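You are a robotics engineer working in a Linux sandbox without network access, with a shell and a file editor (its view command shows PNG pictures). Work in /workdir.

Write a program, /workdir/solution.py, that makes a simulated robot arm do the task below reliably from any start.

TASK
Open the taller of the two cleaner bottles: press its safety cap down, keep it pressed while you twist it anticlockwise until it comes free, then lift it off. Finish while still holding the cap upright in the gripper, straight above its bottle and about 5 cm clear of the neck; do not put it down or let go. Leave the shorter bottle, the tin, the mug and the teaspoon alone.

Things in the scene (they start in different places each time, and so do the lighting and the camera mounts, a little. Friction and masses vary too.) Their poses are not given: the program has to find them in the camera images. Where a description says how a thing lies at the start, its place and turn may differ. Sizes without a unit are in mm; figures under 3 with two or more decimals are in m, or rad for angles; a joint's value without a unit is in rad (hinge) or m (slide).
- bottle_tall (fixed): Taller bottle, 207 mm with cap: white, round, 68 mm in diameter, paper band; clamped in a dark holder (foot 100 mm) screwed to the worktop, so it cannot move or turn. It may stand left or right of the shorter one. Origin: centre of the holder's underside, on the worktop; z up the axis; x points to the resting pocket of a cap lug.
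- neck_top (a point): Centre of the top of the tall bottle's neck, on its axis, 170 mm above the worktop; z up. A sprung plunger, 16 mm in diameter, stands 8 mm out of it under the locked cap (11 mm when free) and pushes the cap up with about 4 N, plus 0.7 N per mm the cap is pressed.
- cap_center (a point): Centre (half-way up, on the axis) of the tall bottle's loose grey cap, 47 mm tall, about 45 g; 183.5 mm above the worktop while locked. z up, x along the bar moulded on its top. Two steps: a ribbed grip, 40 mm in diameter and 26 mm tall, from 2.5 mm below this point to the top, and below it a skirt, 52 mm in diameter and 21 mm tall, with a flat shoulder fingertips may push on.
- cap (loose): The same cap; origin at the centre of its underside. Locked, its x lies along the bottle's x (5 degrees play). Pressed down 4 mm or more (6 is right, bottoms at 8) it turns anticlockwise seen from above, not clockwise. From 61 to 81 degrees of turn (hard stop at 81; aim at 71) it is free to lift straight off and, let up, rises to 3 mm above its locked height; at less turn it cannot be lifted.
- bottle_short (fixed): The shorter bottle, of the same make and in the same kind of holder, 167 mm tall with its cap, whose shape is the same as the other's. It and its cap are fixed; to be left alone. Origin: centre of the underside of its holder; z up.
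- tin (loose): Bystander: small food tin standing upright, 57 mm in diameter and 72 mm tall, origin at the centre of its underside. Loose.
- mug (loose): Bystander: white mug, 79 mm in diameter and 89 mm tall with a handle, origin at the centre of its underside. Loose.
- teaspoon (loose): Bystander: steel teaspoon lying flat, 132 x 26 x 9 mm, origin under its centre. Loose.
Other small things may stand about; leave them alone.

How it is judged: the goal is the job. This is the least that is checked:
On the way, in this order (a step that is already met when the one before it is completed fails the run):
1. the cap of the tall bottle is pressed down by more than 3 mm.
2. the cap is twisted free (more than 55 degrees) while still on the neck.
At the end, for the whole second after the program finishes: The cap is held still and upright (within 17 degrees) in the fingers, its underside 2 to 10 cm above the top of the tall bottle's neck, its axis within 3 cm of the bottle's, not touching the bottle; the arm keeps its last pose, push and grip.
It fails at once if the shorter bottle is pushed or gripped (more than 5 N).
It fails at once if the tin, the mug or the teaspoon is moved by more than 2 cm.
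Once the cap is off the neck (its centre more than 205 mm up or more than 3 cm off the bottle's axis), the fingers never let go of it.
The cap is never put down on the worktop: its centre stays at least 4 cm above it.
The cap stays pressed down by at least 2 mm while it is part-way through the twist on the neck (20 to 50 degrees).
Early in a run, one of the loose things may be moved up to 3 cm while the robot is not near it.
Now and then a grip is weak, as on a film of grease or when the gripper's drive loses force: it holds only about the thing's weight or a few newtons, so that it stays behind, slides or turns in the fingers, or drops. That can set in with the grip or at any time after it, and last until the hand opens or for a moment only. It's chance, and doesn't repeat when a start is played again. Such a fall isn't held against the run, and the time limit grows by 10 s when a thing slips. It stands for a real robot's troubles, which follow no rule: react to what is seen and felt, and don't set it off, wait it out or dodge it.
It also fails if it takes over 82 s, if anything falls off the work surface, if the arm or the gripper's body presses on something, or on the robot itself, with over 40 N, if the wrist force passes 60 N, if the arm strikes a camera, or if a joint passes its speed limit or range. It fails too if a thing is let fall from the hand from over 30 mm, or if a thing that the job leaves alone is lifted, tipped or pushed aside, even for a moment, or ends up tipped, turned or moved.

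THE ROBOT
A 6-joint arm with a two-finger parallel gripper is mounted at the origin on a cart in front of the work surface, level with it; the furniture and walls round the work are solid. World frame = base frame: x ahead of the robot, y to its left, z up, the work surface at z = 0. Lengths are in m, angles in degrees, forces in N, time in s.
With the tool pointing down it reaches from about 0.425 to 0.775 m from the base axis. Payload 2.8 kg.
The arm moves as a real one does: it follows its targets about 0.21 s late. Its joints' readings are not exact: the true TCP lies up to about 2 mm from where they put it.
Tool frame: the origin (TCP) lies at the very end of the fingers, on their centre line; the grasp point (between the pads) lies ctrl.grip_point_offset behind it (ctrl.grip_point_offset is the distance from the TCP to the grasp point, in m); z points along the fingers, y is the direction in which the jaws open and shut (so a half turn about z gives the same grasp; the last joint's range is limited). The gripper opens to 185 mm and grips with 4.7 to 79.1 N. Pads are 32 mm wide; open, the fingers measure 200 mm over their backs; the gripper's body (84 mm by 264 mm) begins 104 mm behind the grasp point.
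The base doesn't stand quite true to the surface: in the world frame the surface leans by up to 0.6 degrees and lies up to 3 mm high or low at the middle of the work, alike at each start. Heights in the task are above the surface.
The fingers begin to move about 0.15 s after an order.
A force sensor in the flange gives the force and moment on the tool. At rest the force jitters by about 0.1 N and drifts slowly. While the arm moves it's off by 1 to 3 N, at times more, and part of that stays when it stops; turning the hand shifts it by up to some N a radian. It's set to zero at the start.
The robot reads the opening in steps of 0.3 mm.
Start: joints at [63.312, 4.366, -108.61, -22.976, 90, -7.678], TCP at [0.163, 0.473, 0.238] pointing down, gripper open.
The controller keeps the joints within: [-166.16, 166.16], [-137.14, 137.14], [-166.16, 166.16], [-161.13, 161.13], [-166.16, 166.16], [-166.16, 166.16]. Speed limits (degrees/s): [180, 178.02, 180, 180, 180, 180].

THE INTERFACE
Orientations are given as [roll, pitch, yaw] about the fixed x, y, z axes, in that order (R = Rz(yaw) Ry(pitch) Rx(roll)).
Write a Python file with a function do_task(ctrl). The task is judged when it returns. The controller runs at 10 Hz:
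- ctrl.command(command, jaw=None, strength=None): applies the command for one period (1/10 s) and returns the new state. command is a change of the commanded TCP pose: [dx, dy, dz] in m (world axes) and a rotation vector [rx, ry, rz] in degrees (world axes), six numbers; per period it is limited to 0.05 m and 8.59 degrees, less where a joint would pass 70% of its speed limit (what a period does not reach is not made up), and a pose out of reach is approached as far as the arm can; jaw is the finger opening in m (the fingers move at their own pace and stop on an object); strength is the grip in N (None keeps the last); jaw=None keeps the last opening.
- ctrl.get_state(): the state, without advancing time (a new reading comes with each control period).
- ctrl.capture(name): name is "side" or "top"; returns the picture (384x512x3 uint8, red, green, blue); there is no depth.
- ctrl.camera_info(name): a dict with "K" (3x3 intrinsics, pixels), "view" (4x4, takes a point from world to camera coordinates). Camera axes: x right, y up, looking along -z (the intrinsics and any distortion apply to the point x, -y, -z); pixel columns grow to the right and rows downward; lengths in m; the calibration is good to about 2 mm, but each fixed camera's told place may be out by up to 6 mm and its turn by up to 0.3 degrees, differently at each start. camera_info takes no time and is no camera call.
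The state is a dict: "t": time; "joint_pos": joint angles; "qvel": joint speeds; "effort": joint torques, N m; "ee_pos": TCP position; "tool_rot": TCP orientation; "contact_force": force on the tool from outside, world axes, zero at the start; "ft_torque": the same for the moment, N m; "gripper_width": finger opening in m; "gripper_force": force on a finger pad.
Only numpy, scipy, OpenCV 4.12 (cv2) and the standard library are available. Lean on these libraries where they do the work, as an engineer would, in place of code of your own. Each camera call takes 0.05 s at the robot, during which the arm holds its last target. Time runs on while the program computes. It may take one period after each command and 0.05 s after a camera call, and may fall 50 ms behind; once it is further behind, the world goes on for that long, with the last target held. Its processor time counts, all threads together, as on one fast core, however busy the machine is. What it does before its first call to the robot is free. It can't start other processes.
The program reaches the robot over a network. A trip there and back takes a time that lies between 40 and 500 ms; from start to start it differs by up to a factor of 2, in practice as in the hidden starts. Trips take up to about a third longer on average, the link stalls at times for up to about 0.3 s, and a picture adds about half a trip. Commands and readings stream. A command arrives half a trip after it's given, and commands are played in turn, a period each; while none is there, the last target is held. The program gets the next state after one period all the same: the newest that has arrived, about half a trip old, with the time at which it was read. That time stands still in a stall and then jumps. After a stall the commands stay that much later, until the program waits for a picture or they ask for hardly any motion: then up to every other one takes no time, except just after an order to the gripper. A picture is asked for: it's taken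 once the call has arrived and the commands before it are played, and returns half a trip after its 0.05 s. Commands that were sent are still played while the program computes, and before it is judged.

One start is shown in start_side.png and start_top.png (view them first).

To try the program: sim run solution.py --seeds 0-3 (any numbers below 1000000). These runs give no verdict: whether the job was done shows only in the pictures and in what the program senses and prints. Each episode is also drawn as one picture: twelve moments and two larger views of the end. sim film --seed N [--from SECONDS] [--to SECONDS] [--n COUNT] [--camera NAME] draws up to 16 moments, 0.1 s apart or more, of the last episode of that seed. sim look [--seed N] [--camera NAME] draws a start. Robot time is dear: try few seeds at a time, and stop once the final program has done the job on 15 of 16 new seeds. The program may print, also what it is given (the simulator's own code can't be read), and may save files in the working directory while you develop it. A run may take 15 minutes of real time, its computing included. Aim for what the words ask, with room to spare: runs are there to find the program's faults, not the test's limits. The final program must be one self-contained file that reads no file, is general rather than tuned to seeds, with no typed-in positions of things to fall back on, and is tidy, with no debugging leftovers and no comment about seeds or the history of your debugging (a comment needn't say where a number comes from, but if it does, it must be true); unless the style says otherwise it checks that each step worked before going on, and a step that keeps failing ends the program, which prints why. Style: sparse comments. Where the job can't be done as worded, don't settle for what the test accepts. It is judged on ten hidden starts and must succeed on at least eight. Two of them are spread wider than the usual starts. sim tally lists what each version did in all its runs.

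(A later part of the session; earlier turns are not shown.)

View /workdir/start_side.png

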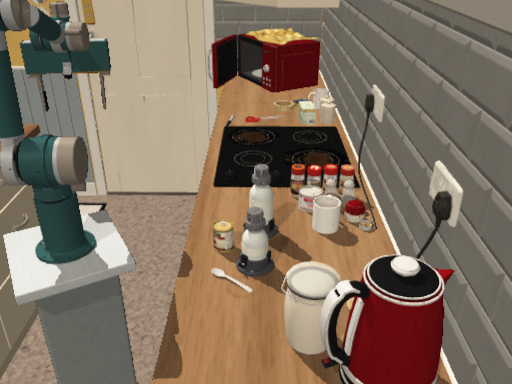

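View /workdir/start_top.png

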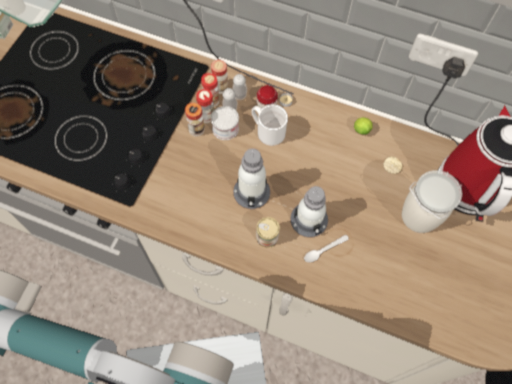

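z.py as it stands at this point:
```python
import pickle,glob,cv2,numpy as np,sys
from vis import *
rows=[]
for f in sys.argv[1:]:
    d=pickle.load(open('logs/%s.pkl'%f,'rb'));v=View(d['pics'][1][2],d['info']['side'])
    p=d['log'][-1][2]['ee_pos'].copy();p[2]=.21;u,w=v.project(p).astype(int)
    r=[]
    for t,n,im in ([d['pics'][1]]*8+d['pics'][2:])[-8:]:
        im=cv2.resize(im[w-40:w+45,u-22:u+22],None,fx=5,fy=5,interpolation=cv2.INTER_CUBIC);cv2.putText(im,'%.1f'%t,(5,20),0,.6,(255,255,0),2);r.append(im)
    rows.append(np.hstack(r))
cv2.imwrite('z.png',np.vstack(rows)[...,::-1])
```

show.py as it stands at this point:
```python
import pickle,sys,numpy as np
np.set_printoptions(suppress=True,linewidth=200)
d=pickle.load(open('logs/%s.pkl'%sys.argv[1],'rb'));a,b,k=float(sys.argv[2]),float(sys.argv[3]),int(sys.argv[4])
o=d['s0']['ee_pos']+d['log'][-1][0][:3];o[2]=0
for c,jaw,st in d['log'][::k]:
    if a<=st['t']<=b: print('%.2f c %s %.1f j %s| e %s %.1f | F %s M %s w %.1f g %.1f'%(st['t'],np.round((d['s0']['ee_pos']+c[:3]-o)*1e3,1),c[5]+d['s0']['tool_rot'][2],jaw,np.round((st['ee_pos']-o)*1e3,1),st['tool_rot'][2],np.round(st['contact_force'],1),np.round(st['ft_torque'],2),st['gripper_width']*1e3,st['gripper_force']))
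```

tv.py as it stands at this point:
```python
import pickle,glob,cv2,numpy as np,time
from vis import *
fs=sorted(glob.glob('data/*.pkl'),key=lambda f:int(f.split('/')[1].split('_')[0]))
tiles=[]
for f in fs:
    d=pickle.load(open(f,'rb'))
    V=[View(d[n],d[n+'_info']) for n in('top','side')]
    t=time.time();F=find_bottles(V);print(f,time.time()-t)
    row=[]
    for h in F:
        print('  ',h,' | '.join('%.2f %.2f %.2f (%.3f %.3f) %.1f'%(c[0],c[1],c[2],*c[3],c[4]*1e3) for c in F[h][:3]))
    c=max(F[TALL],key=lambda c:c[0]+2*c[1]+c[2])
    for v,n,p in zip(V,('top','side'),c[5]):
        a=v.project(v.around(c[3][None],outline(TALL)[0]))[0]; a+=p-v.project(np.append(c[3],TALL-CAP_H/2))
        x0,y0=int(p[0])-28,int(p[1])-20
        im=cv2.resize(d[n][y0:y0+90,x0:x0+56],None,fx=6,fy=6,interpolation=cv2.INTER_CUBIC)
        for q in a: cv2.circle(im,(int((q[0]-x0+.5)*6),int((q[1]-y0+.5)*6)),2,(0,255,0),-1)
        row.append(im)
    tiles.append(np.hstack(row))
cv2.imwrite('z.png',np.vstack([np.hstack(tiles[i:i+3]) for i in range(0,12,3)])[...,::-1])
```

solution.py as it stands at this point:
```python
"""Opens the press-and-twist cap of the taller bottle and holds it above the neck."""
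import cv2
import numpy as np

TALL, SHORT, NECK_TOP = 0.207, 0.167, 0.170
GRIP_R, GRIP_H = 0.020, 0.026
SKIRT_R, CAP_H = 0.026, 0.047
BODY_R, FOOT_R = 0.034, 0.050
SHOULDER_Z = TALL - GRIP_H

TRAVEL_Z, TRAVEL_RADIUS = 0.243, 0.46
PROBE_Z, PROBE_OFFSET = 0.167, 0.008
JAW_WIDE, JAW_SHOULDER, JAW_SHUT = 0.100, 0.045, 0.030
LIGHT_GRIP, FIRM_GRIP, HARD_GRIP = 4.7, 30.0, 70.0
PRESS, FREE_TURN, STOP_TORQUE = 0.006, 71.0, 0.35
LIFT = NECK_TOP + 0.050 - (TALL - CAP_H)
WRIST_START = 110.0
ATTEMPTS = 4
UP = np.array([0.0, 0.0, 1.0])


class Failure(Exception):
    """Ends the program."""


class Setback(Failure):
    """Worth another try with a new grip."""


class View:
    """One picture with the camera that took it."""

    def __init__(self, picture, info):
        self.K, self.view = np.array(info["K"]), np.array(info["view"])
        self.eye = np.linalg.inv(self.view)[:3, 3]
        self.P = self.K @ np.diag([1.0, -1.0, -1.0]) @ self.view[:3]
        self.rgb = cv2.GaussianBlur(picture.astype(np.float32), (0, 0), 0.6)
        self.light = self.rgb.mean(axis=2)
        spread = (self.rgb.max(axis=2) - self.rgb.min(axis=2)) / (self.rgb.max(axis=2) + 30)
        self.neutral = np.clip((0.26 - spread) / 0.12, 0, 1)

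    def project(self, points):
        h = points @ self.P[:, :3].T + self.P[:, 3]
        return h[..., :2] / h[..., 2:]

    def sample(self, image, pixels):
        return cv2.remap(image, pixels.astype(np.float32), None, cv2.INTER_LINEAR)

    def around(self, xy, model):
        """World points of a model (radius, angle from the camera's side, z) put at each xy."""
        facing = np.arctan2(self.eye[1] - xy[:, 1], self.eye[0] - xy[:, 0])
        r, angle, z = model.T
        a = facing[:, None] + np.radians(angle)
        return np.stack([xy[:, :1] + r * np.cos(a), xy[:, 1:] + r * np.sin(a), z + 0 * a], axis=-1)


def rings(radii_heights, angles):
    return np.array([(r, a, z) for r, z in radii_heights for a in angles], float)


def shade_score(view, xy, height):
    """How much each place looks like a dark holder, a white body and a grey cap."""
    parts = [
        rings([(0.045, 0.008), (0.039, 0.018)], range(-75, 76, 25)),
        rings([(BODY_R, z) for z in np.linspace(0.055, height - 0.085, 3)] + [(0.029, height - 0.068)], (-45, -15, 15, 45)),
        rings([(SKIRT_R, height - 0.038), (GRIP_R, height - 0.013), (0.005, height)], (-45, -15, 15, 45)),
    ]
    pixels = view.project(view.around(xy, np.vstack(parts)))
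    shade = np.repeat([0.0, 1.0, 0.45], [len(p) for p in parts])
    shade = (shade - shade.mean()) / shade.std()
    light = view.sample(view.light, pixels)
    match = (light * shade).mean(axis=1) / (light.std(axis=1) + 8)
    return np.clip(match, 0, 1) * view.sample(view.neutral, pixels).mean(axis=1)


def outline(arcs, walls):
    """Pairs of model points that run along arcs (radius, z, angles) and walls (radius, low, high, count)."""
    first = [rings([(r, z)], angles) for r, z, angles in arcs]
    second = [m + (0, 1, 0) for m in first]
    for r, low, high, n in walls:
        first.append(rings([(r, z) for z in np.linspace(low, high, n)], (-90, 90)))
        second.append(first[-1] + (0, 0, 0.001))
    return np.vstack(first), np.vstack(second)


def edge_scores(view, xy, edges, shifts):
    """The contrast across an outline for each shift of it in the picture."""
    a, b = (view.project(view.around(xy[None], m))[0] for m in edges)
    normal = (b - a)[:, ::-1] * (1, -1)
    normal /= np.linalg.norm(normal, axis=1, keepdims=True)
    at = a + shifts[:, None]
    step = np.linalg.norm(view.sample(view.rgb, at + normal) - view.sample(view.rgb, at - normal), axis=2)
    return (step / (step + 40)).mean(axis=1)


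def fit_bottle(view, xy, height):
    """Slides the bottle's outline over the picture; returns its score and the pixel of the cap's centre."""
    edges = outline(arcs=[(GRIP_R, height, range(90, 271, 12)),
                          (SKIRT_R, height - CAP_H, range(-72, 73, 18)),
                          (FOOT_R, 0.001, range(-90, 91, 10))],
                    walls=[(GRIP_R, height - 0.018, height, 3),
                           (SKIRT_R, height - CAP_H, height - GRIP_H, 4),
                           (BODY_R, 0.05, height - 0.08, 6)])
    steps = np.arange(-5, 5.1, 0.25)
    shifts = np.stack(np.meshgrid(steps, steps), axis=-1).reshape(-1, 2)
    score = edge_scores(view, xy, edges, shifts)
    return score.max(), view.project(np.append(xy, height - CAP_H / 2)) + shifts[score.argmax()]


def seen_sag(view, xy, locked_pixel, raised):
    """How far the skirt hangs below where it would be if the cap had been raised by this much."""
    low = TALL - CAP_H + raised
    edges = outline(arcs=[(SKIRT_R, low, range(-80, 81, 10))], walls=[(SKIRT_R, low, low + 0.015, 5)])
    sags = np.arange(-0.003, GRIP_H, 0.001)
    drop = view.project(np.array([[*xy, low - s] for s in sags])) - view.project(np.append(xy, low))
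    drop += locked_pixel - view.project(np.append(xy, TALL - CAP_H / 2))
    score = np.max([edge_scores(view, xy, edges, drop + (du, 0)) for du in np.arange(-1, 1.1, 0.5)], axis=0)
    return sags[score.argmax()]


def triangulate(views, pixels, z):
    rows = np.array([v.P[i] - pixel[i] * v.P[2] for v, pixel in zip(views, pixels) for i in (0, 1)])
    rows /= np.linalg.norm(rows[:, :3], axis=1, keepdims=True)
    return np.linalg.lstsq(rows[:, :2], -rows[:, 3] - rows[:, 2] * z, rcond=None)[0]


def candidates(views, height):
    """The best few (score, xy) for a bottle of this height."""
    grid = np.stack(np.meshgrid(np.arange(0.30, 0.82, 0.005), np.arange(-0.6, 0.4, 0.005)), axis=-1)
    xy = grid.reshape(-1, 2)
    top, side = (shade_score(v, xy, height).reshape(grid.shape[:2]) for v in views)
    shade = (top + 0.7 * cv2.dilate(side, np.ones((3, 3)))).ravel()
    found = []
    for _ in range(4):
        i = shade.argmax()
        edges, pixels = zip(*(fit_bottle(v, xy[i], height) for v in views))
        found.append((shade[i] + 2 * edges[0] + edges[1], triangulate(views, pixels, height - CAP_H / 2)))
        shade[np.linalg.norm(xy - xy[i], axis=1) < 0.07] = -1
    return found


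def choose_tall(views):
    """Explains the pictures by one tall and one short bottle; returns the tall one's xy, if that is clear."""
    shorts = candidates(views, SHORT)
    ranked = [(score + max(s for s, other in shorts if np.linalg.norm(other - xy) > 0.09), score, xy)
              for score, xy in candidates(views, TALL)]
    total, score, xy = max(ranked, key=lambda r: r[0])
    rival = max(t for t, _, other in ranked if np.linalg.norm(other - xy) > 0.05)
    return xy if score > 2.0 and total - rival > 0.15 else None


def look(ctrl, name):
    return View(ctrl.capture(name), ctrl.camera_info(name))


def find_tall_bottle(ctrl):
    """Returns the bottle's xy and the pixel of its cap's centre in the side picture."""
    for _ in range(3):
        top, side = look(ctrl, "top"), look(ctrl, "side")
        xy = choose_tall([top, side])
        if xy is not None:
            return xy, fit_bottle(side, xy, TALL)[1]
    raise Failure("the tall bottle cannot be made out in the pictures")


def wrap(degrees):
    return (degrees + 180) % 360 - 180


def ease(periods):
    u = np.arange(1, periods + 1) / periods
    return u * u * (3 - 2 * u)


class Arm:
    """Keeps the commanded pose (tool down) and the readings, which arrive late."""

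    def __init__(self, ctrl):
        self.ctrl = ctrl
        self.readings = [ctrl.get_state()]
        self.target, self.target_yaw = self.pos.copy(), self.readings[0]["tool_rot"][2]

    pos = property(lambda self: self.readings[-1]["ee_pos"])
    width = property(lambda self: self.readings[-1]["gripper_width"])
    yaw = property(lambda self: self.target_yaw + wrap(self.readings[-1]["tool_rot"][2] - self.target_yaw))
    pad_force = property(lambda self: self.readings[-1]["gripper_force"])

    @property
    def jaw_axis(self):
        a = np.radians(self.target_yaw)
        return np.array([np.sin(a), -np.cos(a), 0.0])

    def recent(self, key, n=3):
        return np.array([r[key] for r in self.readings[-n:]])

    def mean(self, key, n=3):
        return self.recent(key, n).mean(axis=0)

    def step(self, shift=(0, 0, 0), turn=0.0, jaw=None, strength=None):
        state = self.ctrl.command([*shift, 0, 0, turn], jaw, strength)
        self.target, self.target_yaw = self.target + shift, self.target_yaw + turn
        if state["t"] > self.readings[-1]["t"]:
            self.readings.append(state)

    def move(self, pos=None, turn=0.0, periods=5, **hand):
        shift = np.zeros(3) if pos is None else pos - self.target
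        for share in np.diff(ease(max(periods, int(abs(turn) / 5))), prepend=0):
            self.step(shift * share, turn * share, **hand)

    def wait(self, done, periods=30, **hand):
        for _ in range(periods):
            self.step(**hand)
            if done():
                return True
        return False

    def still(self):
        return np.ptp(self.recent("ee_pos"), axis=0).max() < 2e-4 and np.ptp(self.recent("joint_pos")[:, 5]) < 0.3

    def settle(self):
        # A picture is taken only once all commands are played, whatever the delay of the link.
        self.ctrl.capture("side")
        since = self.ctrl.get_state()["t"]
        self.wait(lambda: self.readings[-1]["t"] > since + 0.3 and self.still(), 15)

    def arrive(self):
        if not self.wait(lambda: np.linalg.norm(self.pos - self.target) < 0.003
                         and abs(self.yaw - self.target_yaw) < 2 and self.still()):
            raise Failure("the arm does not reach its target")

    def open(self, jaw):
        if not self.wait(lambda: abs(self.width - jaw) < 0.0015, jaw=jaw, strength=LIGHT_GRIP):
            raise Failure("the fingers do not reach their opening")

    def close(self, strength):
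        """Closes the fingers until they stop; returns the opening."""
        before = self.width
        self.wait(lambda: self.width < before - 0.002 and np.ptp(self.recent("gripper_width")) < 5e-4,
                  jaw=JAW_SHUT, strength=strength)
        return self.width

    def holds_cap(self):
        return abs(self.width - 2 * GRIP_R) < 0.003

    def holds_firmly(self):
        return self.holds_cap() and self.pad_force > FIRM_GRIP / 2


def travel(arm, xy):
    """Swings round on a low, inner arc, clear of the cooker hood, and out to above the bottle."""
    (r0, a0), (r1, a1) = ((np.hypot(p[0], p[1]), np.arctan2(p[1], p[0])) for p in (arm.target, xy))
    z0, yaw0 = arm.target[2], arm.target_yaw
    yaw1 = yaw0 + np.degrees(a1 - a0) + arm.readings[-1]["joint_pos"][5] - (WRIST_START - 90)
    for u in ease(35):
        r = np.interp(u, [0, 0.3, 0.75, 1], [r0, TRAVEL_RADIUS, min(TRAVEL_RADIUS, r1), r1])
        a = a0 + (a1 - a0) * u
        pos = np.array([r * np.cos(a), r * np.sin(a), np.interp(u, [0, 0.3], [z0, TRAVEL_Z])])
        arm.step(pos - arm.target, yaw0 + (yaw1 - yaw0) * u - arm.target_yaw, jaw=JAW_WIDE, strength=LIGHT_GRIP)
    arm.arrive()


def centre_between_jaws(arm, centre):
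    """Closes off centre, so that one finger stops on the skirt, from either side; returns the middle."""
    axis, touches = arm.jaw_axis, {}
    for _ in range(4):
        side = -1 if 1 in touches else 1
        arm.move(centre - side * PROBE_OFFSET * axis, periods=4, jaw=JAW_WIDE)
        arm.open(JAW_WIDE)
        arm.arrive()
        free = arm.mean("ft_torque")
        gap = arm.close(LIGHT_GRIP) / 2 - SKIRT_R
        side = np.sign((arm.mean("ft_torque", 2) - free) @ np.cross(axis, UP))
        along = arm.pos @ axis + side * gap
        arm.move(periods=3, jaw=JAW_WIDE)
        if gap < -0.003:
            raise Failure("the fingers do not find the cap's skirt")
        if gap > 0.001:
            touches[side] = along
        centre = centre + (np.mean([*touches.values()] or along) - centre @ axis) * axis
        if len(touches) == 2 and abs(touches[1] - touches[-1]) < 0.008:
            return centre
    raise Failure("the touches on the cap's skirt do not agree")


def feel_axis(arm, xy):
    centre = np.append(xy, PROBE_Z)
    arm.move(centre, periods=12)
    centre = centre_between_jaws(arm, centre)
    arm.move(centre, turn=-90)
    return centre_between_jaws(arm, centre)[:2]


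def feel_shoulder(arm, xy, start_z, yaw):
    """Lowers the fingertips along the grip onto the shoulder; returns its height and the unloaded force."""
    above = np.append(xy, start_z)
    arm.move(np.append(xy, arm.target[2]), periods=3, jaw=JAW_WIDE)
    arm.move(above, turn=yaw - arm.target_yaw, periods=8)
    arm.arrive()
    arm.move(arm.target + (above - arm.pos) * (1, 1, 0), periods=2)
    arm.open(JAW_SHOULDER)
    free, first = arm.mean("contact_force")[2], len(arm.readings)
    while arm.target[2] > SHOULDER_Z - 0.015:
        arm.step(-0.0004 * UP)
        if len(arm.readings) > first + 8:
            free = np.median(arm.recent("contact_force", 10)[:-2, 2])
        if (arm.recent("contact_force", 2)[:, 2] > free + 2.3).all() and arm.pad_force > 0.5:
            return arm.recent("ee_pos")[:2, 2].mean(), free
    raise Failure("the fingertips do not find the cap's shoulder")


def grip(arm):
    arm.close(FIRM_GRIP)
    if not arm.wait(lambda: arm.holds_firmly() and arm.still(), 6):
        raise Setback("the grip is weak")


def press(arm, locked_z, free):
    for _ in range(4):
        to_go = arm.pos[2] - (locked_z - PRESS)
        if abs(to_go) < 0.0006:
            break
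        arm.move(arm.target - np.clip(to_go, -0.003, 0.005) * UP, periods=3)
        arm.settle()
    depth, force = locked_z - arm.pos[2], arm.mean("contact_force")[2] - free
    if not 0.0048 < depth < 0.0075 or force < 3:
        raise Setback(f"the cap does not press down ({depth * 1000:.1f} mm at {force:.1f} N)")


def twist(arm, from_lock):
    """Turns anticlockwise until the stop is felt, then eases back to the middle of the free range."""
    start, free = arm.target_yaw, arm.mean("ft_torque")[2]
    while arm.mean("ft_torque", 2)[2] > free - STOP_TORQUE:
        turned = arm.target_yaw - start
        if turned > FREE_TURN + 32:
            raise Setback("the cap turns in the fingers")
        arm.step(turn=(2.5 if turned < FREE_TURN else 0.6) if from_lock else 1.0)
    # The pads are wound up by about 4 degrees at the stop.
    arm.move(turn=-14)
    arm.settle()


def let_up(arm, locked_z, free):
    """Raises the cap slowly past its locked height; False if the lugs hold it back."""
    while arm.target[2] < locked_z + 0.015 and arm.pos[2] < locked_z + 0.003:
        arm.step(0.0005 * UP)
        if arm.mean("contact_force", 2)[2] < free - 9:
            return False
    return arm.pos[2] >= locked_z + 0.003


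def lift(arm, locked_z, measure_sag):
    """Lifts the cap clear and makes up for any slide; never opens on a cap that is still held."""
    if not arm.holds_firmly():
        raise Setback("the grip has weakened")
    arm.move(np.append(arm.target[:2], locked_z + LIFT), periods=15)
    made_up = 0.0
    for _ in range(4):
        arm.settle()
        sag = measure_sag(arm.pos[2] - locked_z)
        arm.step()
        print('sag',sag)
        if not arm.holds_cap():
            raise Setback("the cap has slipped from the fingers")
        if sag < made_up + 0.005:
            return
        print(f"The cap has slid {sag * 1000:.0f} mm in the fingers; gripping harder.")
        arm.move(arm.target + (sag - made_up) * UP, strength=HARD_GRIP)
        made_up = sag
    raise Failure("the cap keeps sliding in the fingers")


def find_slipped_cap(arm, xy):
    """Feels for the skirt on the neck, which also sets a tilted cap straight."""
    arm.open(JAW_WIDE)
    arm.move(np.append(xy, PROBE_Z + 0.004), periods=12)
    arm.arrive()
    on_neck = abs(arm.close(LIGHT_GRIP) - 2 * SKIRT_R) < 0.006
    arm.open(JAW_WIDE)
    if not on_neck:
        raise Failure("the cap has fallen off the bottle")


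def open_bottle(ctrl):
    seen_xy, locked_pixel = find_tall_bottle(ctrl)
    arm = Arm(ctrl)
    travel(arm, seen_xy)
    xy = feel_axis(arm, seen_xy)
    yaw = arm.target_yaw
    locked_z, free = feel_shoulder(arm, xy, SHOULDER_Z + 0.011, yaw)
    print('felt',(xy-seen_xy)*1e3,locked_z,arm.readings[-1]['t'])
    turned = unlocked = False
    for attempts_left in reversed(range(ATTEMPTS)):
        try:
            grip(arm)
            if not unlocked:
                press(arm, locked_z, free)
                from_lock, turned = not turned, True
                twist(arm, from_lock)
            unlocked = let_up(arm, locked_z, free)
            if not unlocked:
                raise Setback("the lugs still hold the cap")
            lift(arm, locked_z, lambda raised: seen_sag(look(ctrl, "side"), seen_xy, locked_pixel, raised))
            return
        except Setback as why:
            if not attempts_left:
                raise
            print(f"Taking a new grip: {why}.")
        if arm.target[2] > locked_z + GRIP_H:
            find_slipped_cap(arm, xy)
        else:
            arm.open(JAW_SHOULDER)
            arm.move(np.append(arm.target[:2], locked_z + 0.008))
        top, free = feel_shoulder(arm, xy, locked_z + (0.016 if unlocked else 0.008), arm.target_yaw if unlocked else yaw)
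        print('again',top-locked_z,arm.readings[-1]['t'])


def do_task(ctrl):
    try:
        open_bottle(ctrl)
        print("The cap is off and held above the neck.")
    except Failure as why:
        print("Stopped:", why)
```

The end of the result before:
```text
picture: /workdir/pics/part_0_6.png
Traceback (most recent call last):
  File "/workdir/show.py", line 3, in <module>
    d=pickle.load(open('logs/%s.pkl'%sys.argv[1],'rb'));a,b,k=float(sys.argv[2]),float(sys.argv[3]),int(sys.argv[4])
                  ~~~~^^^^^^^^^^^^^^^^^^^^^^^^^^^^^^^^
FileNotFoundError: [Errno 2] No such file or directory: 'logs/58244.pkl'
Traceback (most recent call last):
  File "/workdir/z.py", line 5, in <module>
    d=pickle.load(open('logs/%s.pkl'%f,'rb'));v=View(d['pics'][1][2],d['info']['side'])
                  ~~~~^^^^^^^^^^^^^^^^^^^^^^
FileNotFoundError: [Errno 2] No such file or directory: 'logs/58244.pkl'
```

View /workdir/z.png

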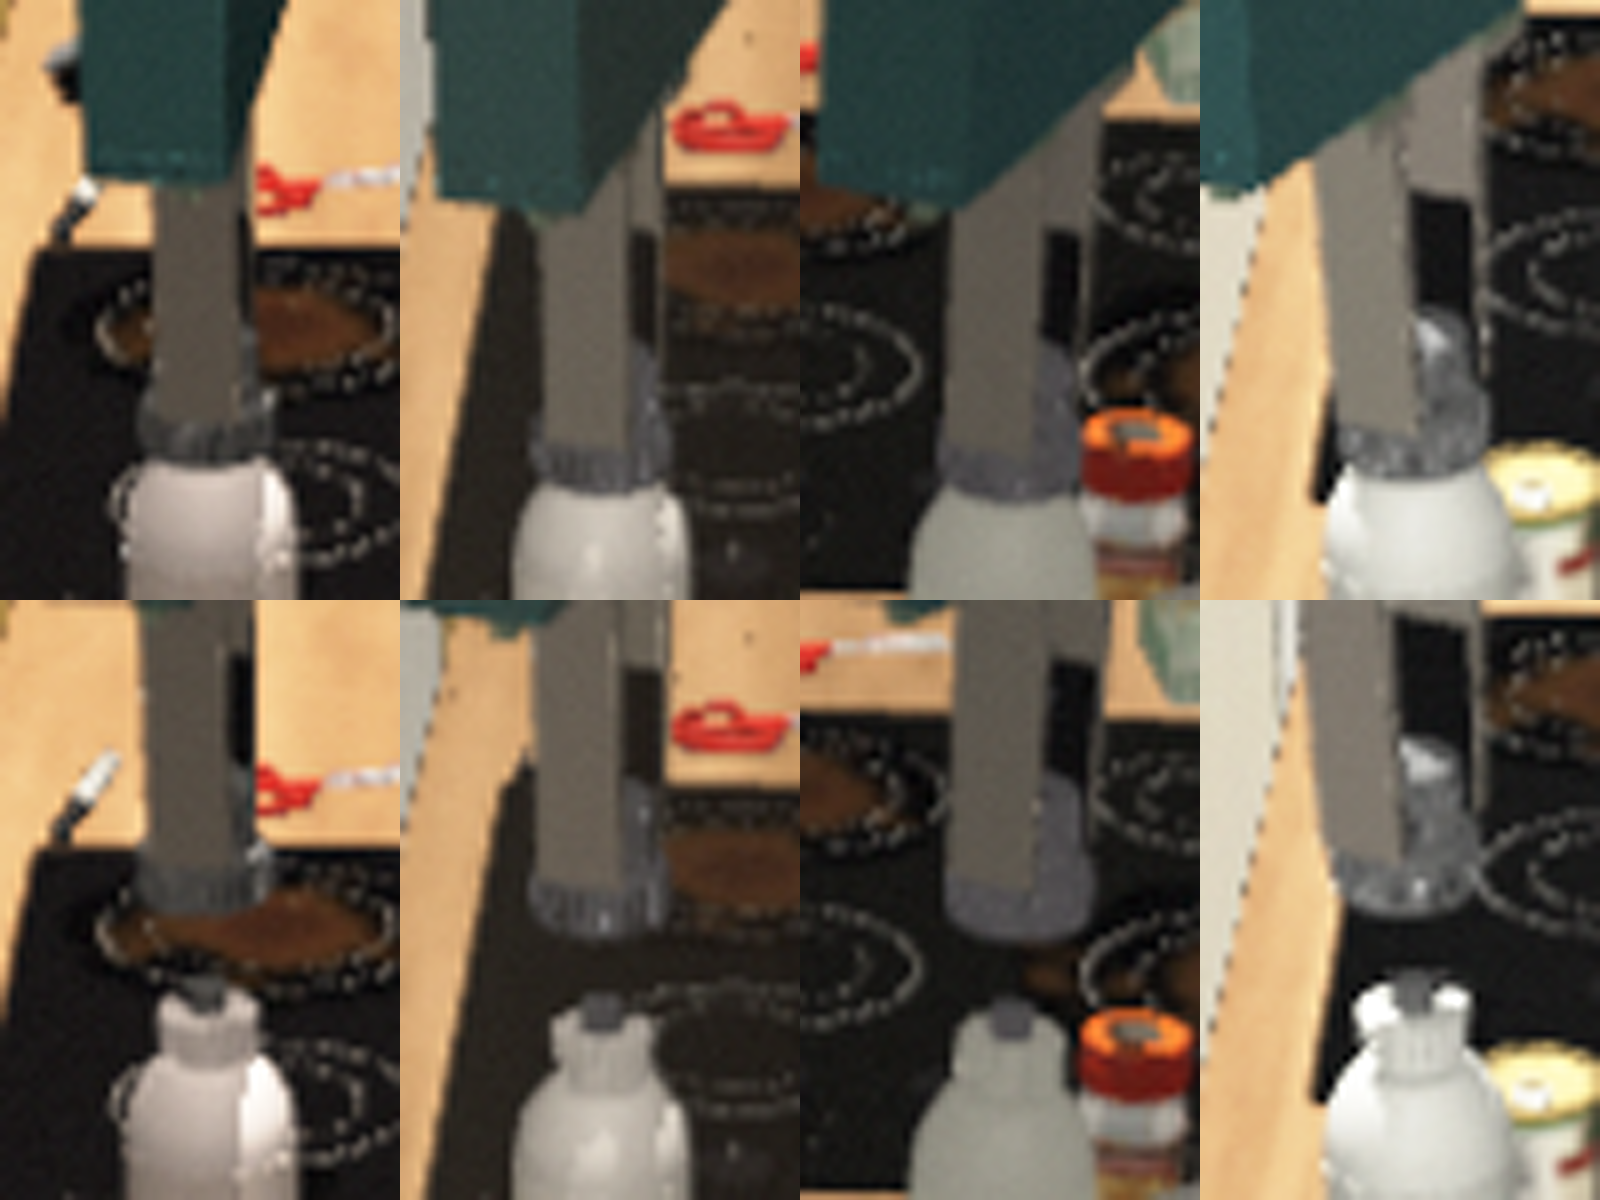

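```bash
cd /workdir; python3 - <<'E'
s=open('solution.py').read()
def rep(a,b):
    global s
    assert s.count(a)>=1,a
    s=s.replace(a,b)
a=s.index('def feel_shoulder'); b=s.index('def grip(')
s=s[:a]+'''def straddle(arm, above, turn=0.0):
    """Brings the fingers close beside the cap's grip, above its shoulder; returns the unloaded upward force."""
    arm.move(np.append(above[:2], arm.target[2]), periods=3, jaw=JAW_WIDE)
    arm.move(above, turn, periods=8)
    arm.arrive()
    arm.move(arm.target + (above - arm.pos) * (1, 1, 0), periods=2)
    arm.open(JAW_SHOULDER)
    return arm.mean("contact_force")[2]


def feel_shoulder(arm):
    """Lowers the fingertips until they meet the plunger's preload; returns that height."""
    first = len(arm.readings)
    while arm.target[2] > SHOULDER_Z - 0.015:
        arm.step(-0.0004 * UP)
        force = arm.recent("contact_force", min(10, len(arm.readings) - first + 4))[:, 2]
        if force[-2:].min() > np.median(force[:-2]) + 2.3 and arm.pad_force > 0.5:
            return arm.recent("ee_pos")[:2, 2].mean()
    raise Failure("the fingertips do not find the cap's shoulder")


def lower(arm, z, free):
    while arm.target[2] > z and arm.mean("contact_force", 2)[2] < free + 12:
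        arm.step(-0.0005 * UP)


'''+s[b:]
rep('''    arm.close(FIRM_GRIP)
''','''    if arm.close(FIRM_GRIP) < 2 * GRIP_R - 0.005:
        raise Failure("the cap is no longer on the bottle")
''')
rep("arm.step(0.0005 * UP)\n        if arm.mean(\"contact_force\", 2)[2] < free - 9:","arm.step(0.00035 * UP)\n        if arm.mean(\"contact_force\", 2)[2] < free - 8:")
a=s.index('def find_slipped_cap'); b=s.index('def open_bottle')
s=s[:a]+s[b:]
rep('''    locked_z, free = feel_shoulder(arm, xy, SHOULDER_Z + 0.011, yaw)
''','''    free = straddle(arm, np.append(xy, SHOULDER_Z + 0.011))
    locked_z = feel_shoulder(arm)
''')
a=s.index('        if arm.target[2] > locked_z + GRIP_H'); b=s.index('def do_task')
s=s[:a]+'''        above = np.append(xy, locked_z + (0.012 if unlocked else 0.006))
        arm.open(JAW_SHOULDER)
        arm.move(np.append(arm.target[:2], max(above[2], arm.target[2])), periods=4)
        free = straddle(arm, above, turn=0 if unlocked else yaw - arm.target_yaw)
        lower(arm, locked_z + (0.001 if unlocked else -PRESS), free)
        print('again',arm.readings[-1]['t'])


'''+s[b:]
open('solution.py','w').write(s)
E
cat > mk.sh <<'X'
cat solution.py wrap.txt > dev.py
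cp dev.py f_drop.py; cat >> f_drop.py <<'E'
def HOOK(s,c,jaw,strength):
    if s.log and s.log[-1][2]['t']>30 and 0.2377+s.c[2]>0.238 and not hasattr(s,'n'): s.n=0
    if hasattr(s,'n'):
        s.n+=1
        if s.n==1: jaw=0.0415
        if s.n==6: jaw=0.03
    return c,jaw,strength
E
# loose jaws during the first twist
cp dev.py f_loose.py; cat >> f_loose.py <<'E'
_tw=twist; _n=[0]
def twist(arm,from_lock):
    _n[0]+=1
    if _n[0]==1: arm.step(jaw=0.042)
    return _tw(arm,from_lock)
E
# cap slides 12 mm in the fingers before the lift
cp dev.py f_slide.py; cat >> f_slide.py <<'E'
_l=lift; _n=[0]
def lift(arm,z,m):
    arm.open(0.043); arm.move(np.append(arm.target[:2],z+0.015)); arm.arrive(); grip(arm)
    return _l(arm,z,m)
E
X
sh mk.sh; sim run f_drop.py --seeds 6; sim run f_loose.py --seeds 7; sim run f_slide.py --seeds 9
```

```text
seed 6: ran (63.91 s, 0.41 s of it while the program computed)
  peaks (forces smoothed over 0.04 s; joint_speed as a share of its limit): {'wrist_N': 14.87, 'joint_speed': 0.41}
  printed:
    felt [-4.8714871  -1.67304438] 0.1836013165550826 29.8583
    sag 0.013000000000000001
    Taking a new grip: the cap has slipped from the fingers.
    again 55.575
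    sag 0.0
    The cap is off and held above the neck.
    logs/58244.pkl
seed 6 drawn, picture: /workdir/pics/film_23_6.png
1 run
seed 7: ran (60.43 s, 0.65 s of it while the program computed)
  peaks (forces smoothed over 0.04 s; joint_speed as a share of its limit): {'wrist_N': 11.55, 'joint_speed': 0.42}
  printed:
    felt [-1.70058418 -2.71307484] 0.18464181439756477 27.75
    Taking a new grip: the cap turns in the fingers.
    again 46.5583
    sag -0.001
    The cap is off and held above the neck.
    logs/33907.pkl
seed 7 drawn, picture: /workdir/pics/film_24_7.png
1 run
seed 9: ran (54.85 s, 0.47 s of it while the program computed)
  peaks (forces smoothed over 0.04 s; joint_speed as a share of its limit): {'wrist_N': 10.36, 'joint_speed': 0.41}
  printed:
    felt [-2.39505559 -3.19885457] 0.18467028904290478 29.5
    sag 0.012
    The cap has slid 12 mm in the fingers; gripping harder.
    sag 0.010000000000000002
    The cap is off and held above the neck.
    logs/35220.pkl
seed 9 drawn, picture: /workdir/pics/film_25_9.png
1 run
```

```bash
cd /workdir; python3 z.py 58244 33907 35220; python3 show.py 33907 38 56 3; python3 show.py 58244 50 62 4; cat > tv.py <<'E'
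import pickle,glob,numpy as np
from solution import *
for f in sorted(glob.glob('data/*.pkl')):
    d=pickle.load(open(f,'rb')); V=[View(d[n],d[n+'_info']) for n in('top','side')]
    sh=candidates(V,SHORT)
    R=sorted([(s+max(t for t,o in sh if np.linalg.norm(o-xy)>.09),s,xy) for s,xy in candidates(V,TALL)],key=lambda r:-r[0])
    print(f,'%.2f margin %.2f'%(R[0][1],R[0][0]-R[1][0]),R[0][2].round(3))
E
python3 tv.py
```

View /workdir/z.png

```text
38.02 c [ -0.2  -0.7 177.3] -44.6 j None| e [  0.6  -0.7 179. ] -48.9 | F [-3.2 -3.1  8.2] M [ 0.17  0.33 -0.26] w 42.0 g 3.9
38.35 c [ -0.2  -0.7 177.3] -42.8 j None| e [  0.6  -0.7 179. ] -46.9 | F [-3.5 -2.8  8.7] M [ 0.14  0.34 -0.25] w 42.0 g 3.9
38.67 c [ -0.2  -0.7 177.3] -42.8 j 0.045| e [  0.6  -0.7 179. ] -45.0 | F [-2.7 -3.1  8.2] M [ 0.08  0.29 -0.25] w 42.0 g 3.9
38.98 c [ -0.2  -0.7 177.3] -42.8 j 0.045| e [  0.6  -0.8 179. ] -43.3 | F [-3. -3.  8.] M [ 0.08  0.29 -0.24] w 42.0 g 3.9
39.23 c [ -0.2  -0.7 184. ] -42.8 j None| e [  0.6  -0.7 179. ] -42.9 | F [-1.6 -3.4  6.8] M [ 0.07 -0.04 -0.11] w 44.9 g 3.2
39.56 c [ -0.1  -0.6 190.6] -42.8 j 0.1| e [  0.6  -0.7 179. ] -42.8 | F [-1.4 -3.3  6.7] M [ 0.07 -0.02 -0.12] w 44.9 g 3.2
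39.87 c [  0.   -0.2 190.6] -43.5 j None| e [ -0.3  -0.1 179.5] -42.8 | F [ 1.2 -6.1  5.8] M [-0.59 -1.08 -0.12] w 44.9 g 3.0
40.16 c [  0.   -0.2 190.6] -53.5 j None| e [ -1.2   0.5 186.8] -42.8 | F [-2.  -3.8 -0.4] M [-0.13  0.04 -0.06] w 53.9 g 0.0
40.47 c [  0.   -0.2 190.6] -71.8 j None| e [ -0.4  -0.1 190.4] -43.6 | F [-2.9 -4.6 -0.4] M [-0.12  0.07 -0.05] w 99.1 g 0.0
40.76 c [  0.   -0.2 190.6] -94.3 j None| e [ -0.3  -0.2 190.9] -51.4 | F [-2.7 -5.1 -1.2] M [-0.13  0.08 -0.06] w 99.9 g 0.0
41.07 c [  0.   -0.2 190.6] -116.8 j None| e [ -0.3  -0.2 190.9] -68.4 | F [-3.9 -5.  -0.7] M [-0.15  0.1  -0.08] w 99.9 g 0.0
41.36 c [  0.   -0.2 190.6] -135.1 j None| e [ -0.3  -0.2 190.9] -89.4 | F [-5.2 -3.6 -0.6] M [-0.11  0.13 -0.09] w 99.9 g 0.0
41.67 c [  0.   -0.2 190.6] -145.1 j None| e [ -0.3  -0.2 190.9] -112.4 | F [-5.5 -2.8  0.1] M [-0.09  0.14 -0.08] w 99.9 g 0.0
41.95 c [  0.   -0.2 190.6] -145.9 j None| e [ -0.3  -0.2 190.9] -130.5 | F [-6.1 -1.6 -0.6] M [-0.07  0.15 -0.08] w 99.9 g 0.0
42.27 c [  0.   -0.2 190.6] -145.9 j None| e [ -0.3  -0.2 190.9] -142.9 | F [-6.3 -1.7  0.1] M [-0.07  0.16 -0.08] w 99.9 g 0.0
42.51 c [  0.   -0.2 190.6] -145.9 j None| e [ -0.3  -0.2 190.9] -145.5 | F [-6.1 -1.5 -0.4] M [-0.05  0.16 -0.07] w 99.9 g 0.0
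42.84 c [  0.   -0.2 190.6] -145.9 j None| e [  0.1  -0.4 191.7] -145.9 | F [-6.3 -1.4 -0.3] M [-0.05  0.16 -0.07] w 99.9 g 0.0
43.11 c [  0.    0.  190.6] -145.9 j None| e [  0.1  -0.4 191.7] -145.9 | F [-6.  -1.4 -0.5] M [-0.04  0.17 -0.07] w 99.9 g 0.0
43.36 c [  0.    0.  190.6] -145.9 j 0.045| e [  0.1   0.  191.5] -145.9 | F [-6.4 -1.  -0.4] M [-0.04  0.17 -0.08] w 99.9 g 0.0
43.76 c [  0.    0.  190.6] -145.9 j 0.045| e [  0.3   0.3 191.6] -145.9 | F [-6.3 -0.8 -0.7] M [-0.04  0.17 -0.08] w 99.9 g 0.0
44.08 c [  0.    0.  190.6] -145.9 j 0.045| e [  0.3   0.4 191.6] -145.9 | F [-6.4 -0.9 -0.7] M [-0.04  0.17 -0.08] w 52.1 g 0.0
44.36 c [  0.    0.  189.6] -145.9 j None| e [  0.3   0.4 191.6] -145.9 | F [-6.4 -1.1 -0.5] M [-0.04  0.17 -0.08] w 44.9 g 0.0
44.67 c [  0.    0.  188.1] -145.9 j None| e [  0.3   0.4 191.6] -145.9 | F [-6.4 -1.1 -0.6] M [-0.04  0.16 -0.08] w 44.9 g 0.0
44.93 c [  0.    0.  186.6] -145.9 j None| e [  0.3   0.3 191.6] -145.9 | F [-6.7 -1.  -1.1] M [-0.03  0.18 -0.08] w 44.9 g 0.0
45.24 c [  0.    0.  185.1] -145.9 j None| e [  0.5   0.2 191.1] -145.9 | F [-6.1 -1.4 -0.9] M [-0.04  0.17 -0.08] w 44.9 g 0.0
45.55 c [  0.    0.  183.6] -145.9 j None| e [  0.2   0.4 188.1] -145.9 | F [-5.3 -1.  -0.3] M [-0.04  0.15 -0.07] w 44.9 g 0.0
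45.88 c [  0.    0.  182.1] -145.9 j None| e [  0.4   0.3 186.5] -145.9 | F [-5.6 -1.   2.8] M [-0.01  0.24 -0.06] w 44.9 g 1.2
46.17 c [  0.    0.  180.6] -145.9 j None| e [  0.4   0.3 184.9] -145.9 | F [-5.9 -0.9  3.3] M [-0.05  0.23 -0.06] w 44.9 g 1.7
46.45 c [  0.    0.  179.1] -145.9 j None| e [  0.4   0.3 183.6] -145.9 | F [-5.8 -1.3  4.2] M [-0.09  0.21 -0.07] w 44.9 g 2.2
46.73 c [  0.    0.  178.6] -145.9 j 0.03| e [  0.4   0.3 182.2] -145.9 | F [-5.9 -1.7  5. ] M [-0.09  0.22 -0.07] w 44.9 g 2.6
47.03 c [  0.    0.  178.6] -145.9 j 0.03| e [  0.4   0.3 180.8] -145.9 | F [-6.9 -1.   5.8] M [ 0.01  0.41 -0.08] w 44.9 g 3.1
47.32 c [  0.    0.  178.6] -145.9 j 0.03| e [  0.6   0.1 180.2] -145.9 | F [-6.1 -0.9  6.9] M [-0.01  0.27 -0.07] w 39.5 g 30.6
47.66 c [  0.    0.  178.2] -145.9 j None| e [  0.6   0.1 180.2] -145.9 | F [-5.8 -0.8  6.8] M [-0.04  0.23 -0.07] w 39.5 g 30.6
48.62 c [  0.    0.  177.1] -145.9 j None| e [  0.6   0.1 178.8] -145.9 | F [-6.3 -0.3  7.6] M [ 0.08  0.43 -0.06] w 39.5 g 30.8
48.97 c [  0.    0.  177.1] -144.9 j None| e [  0.6   0.1 178.7] -145.9 | F [-6.3 -0.2  7.8] M [ 0.09  0.44 -0.07] w 39.5 g 30.8
49.27 c [  0.    0.  177.1] -141.9 j None| e [  0.6   0.1 178.7] -145.9 | F [-6.4 -0.1  7.8] M [ 0.1   0.45 -0.07] w 39.5 g 30.8
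49.54 c [  0.    0.  177.1] -138.9 j None| e [  0.6   0.1 178.7] -145.2 | F [-5.9 -1.1  7.2] M [-0.05  0.22 -0.08] w 39.5 g 30.7
49.87 c [  0.    0.  177.1] -135.9 j None| e [  0.9  -0.  178.9] -142.3 | F [-2.3 -2.7  6.6] M [-0.32 -0.48 -0.15] w 39.5 g 30.6
50.14 c [  0.    0.  177.1] -135.3 j None| e [  0.9  -0.  178.9] -139.6 | F [-2.8 -2.9  7.7] M [-0.28 -0.59 -0.72] w 39.5 g 32.5
50.45 c [  0.    0.  177.1] -146.4 j None| e [  0.9  -0.1 178.8] -136.6 | F [-6.  -3.   9.3] M [-0.46  0.35 -1.57] w 39.5 g 33.9
51.41 c [  0.    0.  177.1] -147.9 j None| e [  0.9   0.  178.8] -147.6 | F [-5.4 -1.2  8.1] M [-0.1   0.15 -0.06] w 39.5 g 33.3
51.73 c [  0.    0.  177.5] -147.9 j None| e [  0.9   0.  178.8] -147.8 | F [-5.2 -1.1  8.2] M [-0.1   0.13 -0.06] w 39.5 g 33.3
51.98 c [  0.    0.  178.5] -147.9 j None| e [  0.9   0.  178.8] -147.8 | F [-5.3 -1.   8.3] M [-0.09  0.13 -0.05] w 39.5 g 33.3
52.32 c [  0.    0.  179.6] -147.9 j None| e [  0.9   0.  178.8] -147.8 | F [-5.4 -1.2  8.3] M [-0.1   0.13 -0.06] w 39.5 g 33.3
52.60 c [  0.    0.  180.6] -147.9 j None| e [  0.9   0.  178.8] -147.8 | F [-5.3 -1.2  8.3] M [-0.09  0.14 -0.05] w 39.5 g 33.3
52.88 c [  0.    0.  181.7] -147.9 j None| e [  0.6   0.2 178.5] -147.8 | F [-3.5 -2.1  8. ] M [-0.39 -0.29 -0.07] w 39.5 g 33.4
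53.14 c [  0.    0.  182.7] -147.9 j None| e [ -0.    0.7 177.9] -147.8 | F [-3.6 -2.2  8.4] M [-0.42 -0.34 -0.06] w 39.5 g 33.4
53.50 c [  0.    0.  183.8] -147.9 j None| e [ -0.4   0.9 177.9] -147.8 | F [-4.1 -1.8  8.6] M [-0.42 -0.35 -0.07] w 39.5 g 33.4
53.83 c [  0.    0.  184.8] -147.9 j None| e [ -0.4   0.9 179. ] -147.8 | F [-3.9 -2.4  8. ] M [-0.49 -0.44 -0.08] w 39.5 g 33.3
54.12 c [  0.    0.  185.9] -147.9 j None| e [ -0.4   1.  180. ] -147.8 | F [-3.4 -2.8  6.9] M [-0.59 -0.57 -0.07] w 39.5 g 33.1
54.40 c [  0.    0.  186.9] -147.9 j None| e [ -0.5   1.  180.8] -147.8 | F [-2.6 -3.3  5.8] M [-0.7  -0.69 -0.07] w 39.5 g 33.0
54.65 c [  0.   0. 188.] -147.9 j None| e [ -0.5   1.  181.6] -147.8 | F [-2.5 -4.1  4.7] M [-0.88 -0.82 -0.08] w 39.5 g 32.8
54.98 c [  0.   0. 189.] -147.9 j None| e [ -0.5   1.  184.3] -147.8 | F [-2.7 -4.   1.5] M [-0.74 -0.72 -0.07] w 39.5 g 32.5
55.29 c [  0.    0.  190.1] -147.9 j None| e [ -0.4   1.  187.2] -147.9 | F [-5.3 -1.1  1. ] M [-0.09  0.12 -0.06] w 39.5 g 32.3
55.60 c [  0.    0.  193.1] -147.9 j None| e [ -0.2   0.8 188.8] -147.9 | F [-4.9 -0.5 -1. ] M [-0.03  0.12 -0.05] w 39.5 g 31.8
55.92 c [  0.    0.  204.5] -147.9 j None| e [  0.2   0.5 190.5] -147.9 | F [-5.1 -1.3 -0.8] M [-0.05  0.14 -0.06] w 39.5 g 31.8
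50.32 c [  0.3   0.5 203.1] -49.9 j None| e [  0.3   0.5 244.4] -49.9 | F [ 0.3 -8.6 -0.8] M [-0.28 -0.04  0.3 ] w 59.3 g 0.0
50.73 c [  0.3   0.5 195.6] -49.9 j None| e [  2.5  -0.1 242.9] -49.9 | F [ 0.4 -9.2  1.6] M [-0.28 -0.01  0.3 ] w 99.9 g 0.0
51.14 c [  0.3   0.5 195.6] -49.9 j None| e [  0.4   0.5 207.4] -49.9 | F [ 1.  -7.4 -0.3] M [-0.26 -0.02  0.28] w 99.9 g 0.0
51.54 c [  0.3   0.5 195.6] -49.9 j None| e [  0.7   1.  197.1] -49.9 | F [ 0.4 -7.7  0.3] M [-0.27  0.01  0.28] w 99.9 g 0.0
51.92 c [  0.3   0.5 195.6] -49.9 j None| e [  0.6   1.  196.5] -49.9 | F [ 0.3 -7.8  0.6] M [-0.25  0.01  0.27] w 99.9 g 0.0
52.33 c [  0.    0.  195.6] -49.9 j 0.045| e [  0.5   1.1 196.4] -49.9 | F [ 0.4 -7.8  0.4] M [-0.26  0.01  0.28] w 99.9 g 0.0
52.77 c [  0.    0.  195.6] -49.9 j 0.045| e [  0.4   1.1 196.3] -49.9 | F [ 0.4 -7.7  0.1] M [-0.25  0.    0.27] w 99.9 g 0.0
53.11 c [  0.    0.  195.6] -49.9 j 0.045| e [  0.2   1.1 196.1] -49.9 | F [ 0.1 -7.4  0.1] M [-0.24  0.    0.26] w 64.2 g 0.0
53.56 c [  0.    0.  194.6] -49.9 j None| e [  0.3   1.1 196.1] -49.8 | F [ 0.2 -7.3  0.6] M [-0.25  0.01  0.26] w 44.9 g 0.0
53.94 c [  0.    0.  192.6] -49.9 j None| e [  0.4   1.  196.2] -49.8 | F [ 0.4 -7.4  0.8] M [-0.25  0.01  0.27] w 44.9 g 0.0
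54.37 c [  0.    0.  190.6] -49.9 j None| e [  0.3   0.5 195.9] -49.9 | F [ 0.6 -7.5  0.3] M [-0.24  0.    0.26] w 44.9 g 0.0
54.77 c [  0.    0.  188.6] -49.9 j None| e [  0.2   0.4 193.5] -49.9 | F [ 0.8 -8.5  0.6] M [-0.28 -0.01  0.3 ] w 44.9 g 0.0
55.17 c [  0.    0.  186.6] -49.9 j None| e [  0.2   0.4 191.3] -49.9 | F [ 0.7 -9.   0.4] M [-0.29 -0.01  0.31] w 44.9 g 0.0
55.58 c [  0.    0.  184.6] -49.9 j None| e [  0.2   0.4 189.3] -49.9 | F [ 0.7 -9.2 -0.2] M [-0.29 -0.03  0.33] w 44.9 g 0.0
55.91 c [  0.    0.  184.6] -49.9 j 0.03| e [  0.2   0.4 187.7] -49.9 | F [ 0.2 -8.7  0.6] M [-0.28  0.01  0.31] w 44.9 g 0.0
56.38 c [  0.    0.  184.6] -49.9 j 0.03| e [  0.4   0.4 185.8] -49.9 | F [ 0.9 -7.8  3.2] M [-0.17 -0.13  0.28] w 40.9 g 1.9
56.72 c [  0.    0.  184.6] -49.9 j None| e [  0.4   0.3 185.6] -49.9 | F [ 0.7 -7.9  3.7] M [-0.3  -0.06  0.29] w 39.5 g 30.1
57.10 c [  0.   0. 186.] -49.9 j None| e [  0.3   0.3 185.5] -49.9 | F [ 1.  -8.2  3.7] M [-0.32 -0.13  0.29] w 39.5 g 30.2
57.55 c [  0.    0.  187.4] -49.9 j None| e [  0.3   0.4 185.5] -49.9 | F [ 1.1 -8.1  3.4] M [-0.31 -0.14  0.28] w 39.5 g 30.2
57.97 c [  0.    0.  188.8] -49.9 j None| e [ -0.9   0.7 184.5] -49.9 | F [ 1.6 -8.3  3.9] M [-0.34 -0.2   0.29] w 39.5 g 30.4
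58.29 c [  0.    0.  190.2] -49.9 j None| e [ -0.5   0.6 186.9] -49.9 | F [ 0.2 -7.3  1.5] M [-0.23  0.09  0.27] w 39.5 g 30.1
58.75 c [  0.    0.  199.6] -49.9 j None| e [  0.1   0.4 189.5] -49.9 | F [-0.2 -7.9 -0.5] M [-0.25 -0.01  0.26] w 39.5 g 30.1
59.17 c [  0.    0.  219.6] -49.9 j None| e [  0.1   0.4 191.5] -49.9 | F [ 0.6 -8.2 -1.6] M [-0.26 -0.05  0.29] w 39.5 g 30.1
59.53 c [  0.    0.  238.1] -49.9 j None| e [  0.2   0.4 200.4] -49.9 | F [ 0.4 -8.4 -1.6] M [-0.27 -0.04  0.28] w 39.5 g 30.1
60.92 c [  0.    0.  243.6] -49.9 j None| e [  0.2   0.5 244.2] -49.9 | F [ 0.8 -7.5 -0.9] M [-0.25 -0.04  0.27] w 39.5 g 30.1
data/0_79535376.pkl 2.81 margin 1.33 [ 0.41  -0.229]
data/10_83798416.pkl 2.79 margin 1.25 [ 0.512 -0.146]
data/11_80844300.pkl 2.60 margin 1.03 [ 0.438 -0.031]
data/1_84155602.pkl 2.98 margin 1.06 [ 0.546 -0.142]
data/2_83209622.pkl 2.94 margin 1.35 [ 0.451 -0.118]
data/3_81078228.pkl 2.89 margin 1.06 [ 0.611 -0.163]
data/4_79112011.pkl 3.16 margin 1.24 [0.59  0.024]
data/5_80941828.pkl 2.91 margin 1.20 [ 0.525 -0.02 ]
data/6_74557195.pkl 2.85 margin 1.28 [ 0.524 -0.063]
data/7_71933787.pkl 2.82 margin 1.66 [ 0.522 -0.279]
data/8_81272879.pkl 3.10 margin 1.08 [0.549 0.035]
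data/9_77635765.pkl 2.75 margin 1.08 [ 0.435 -0.308]
```

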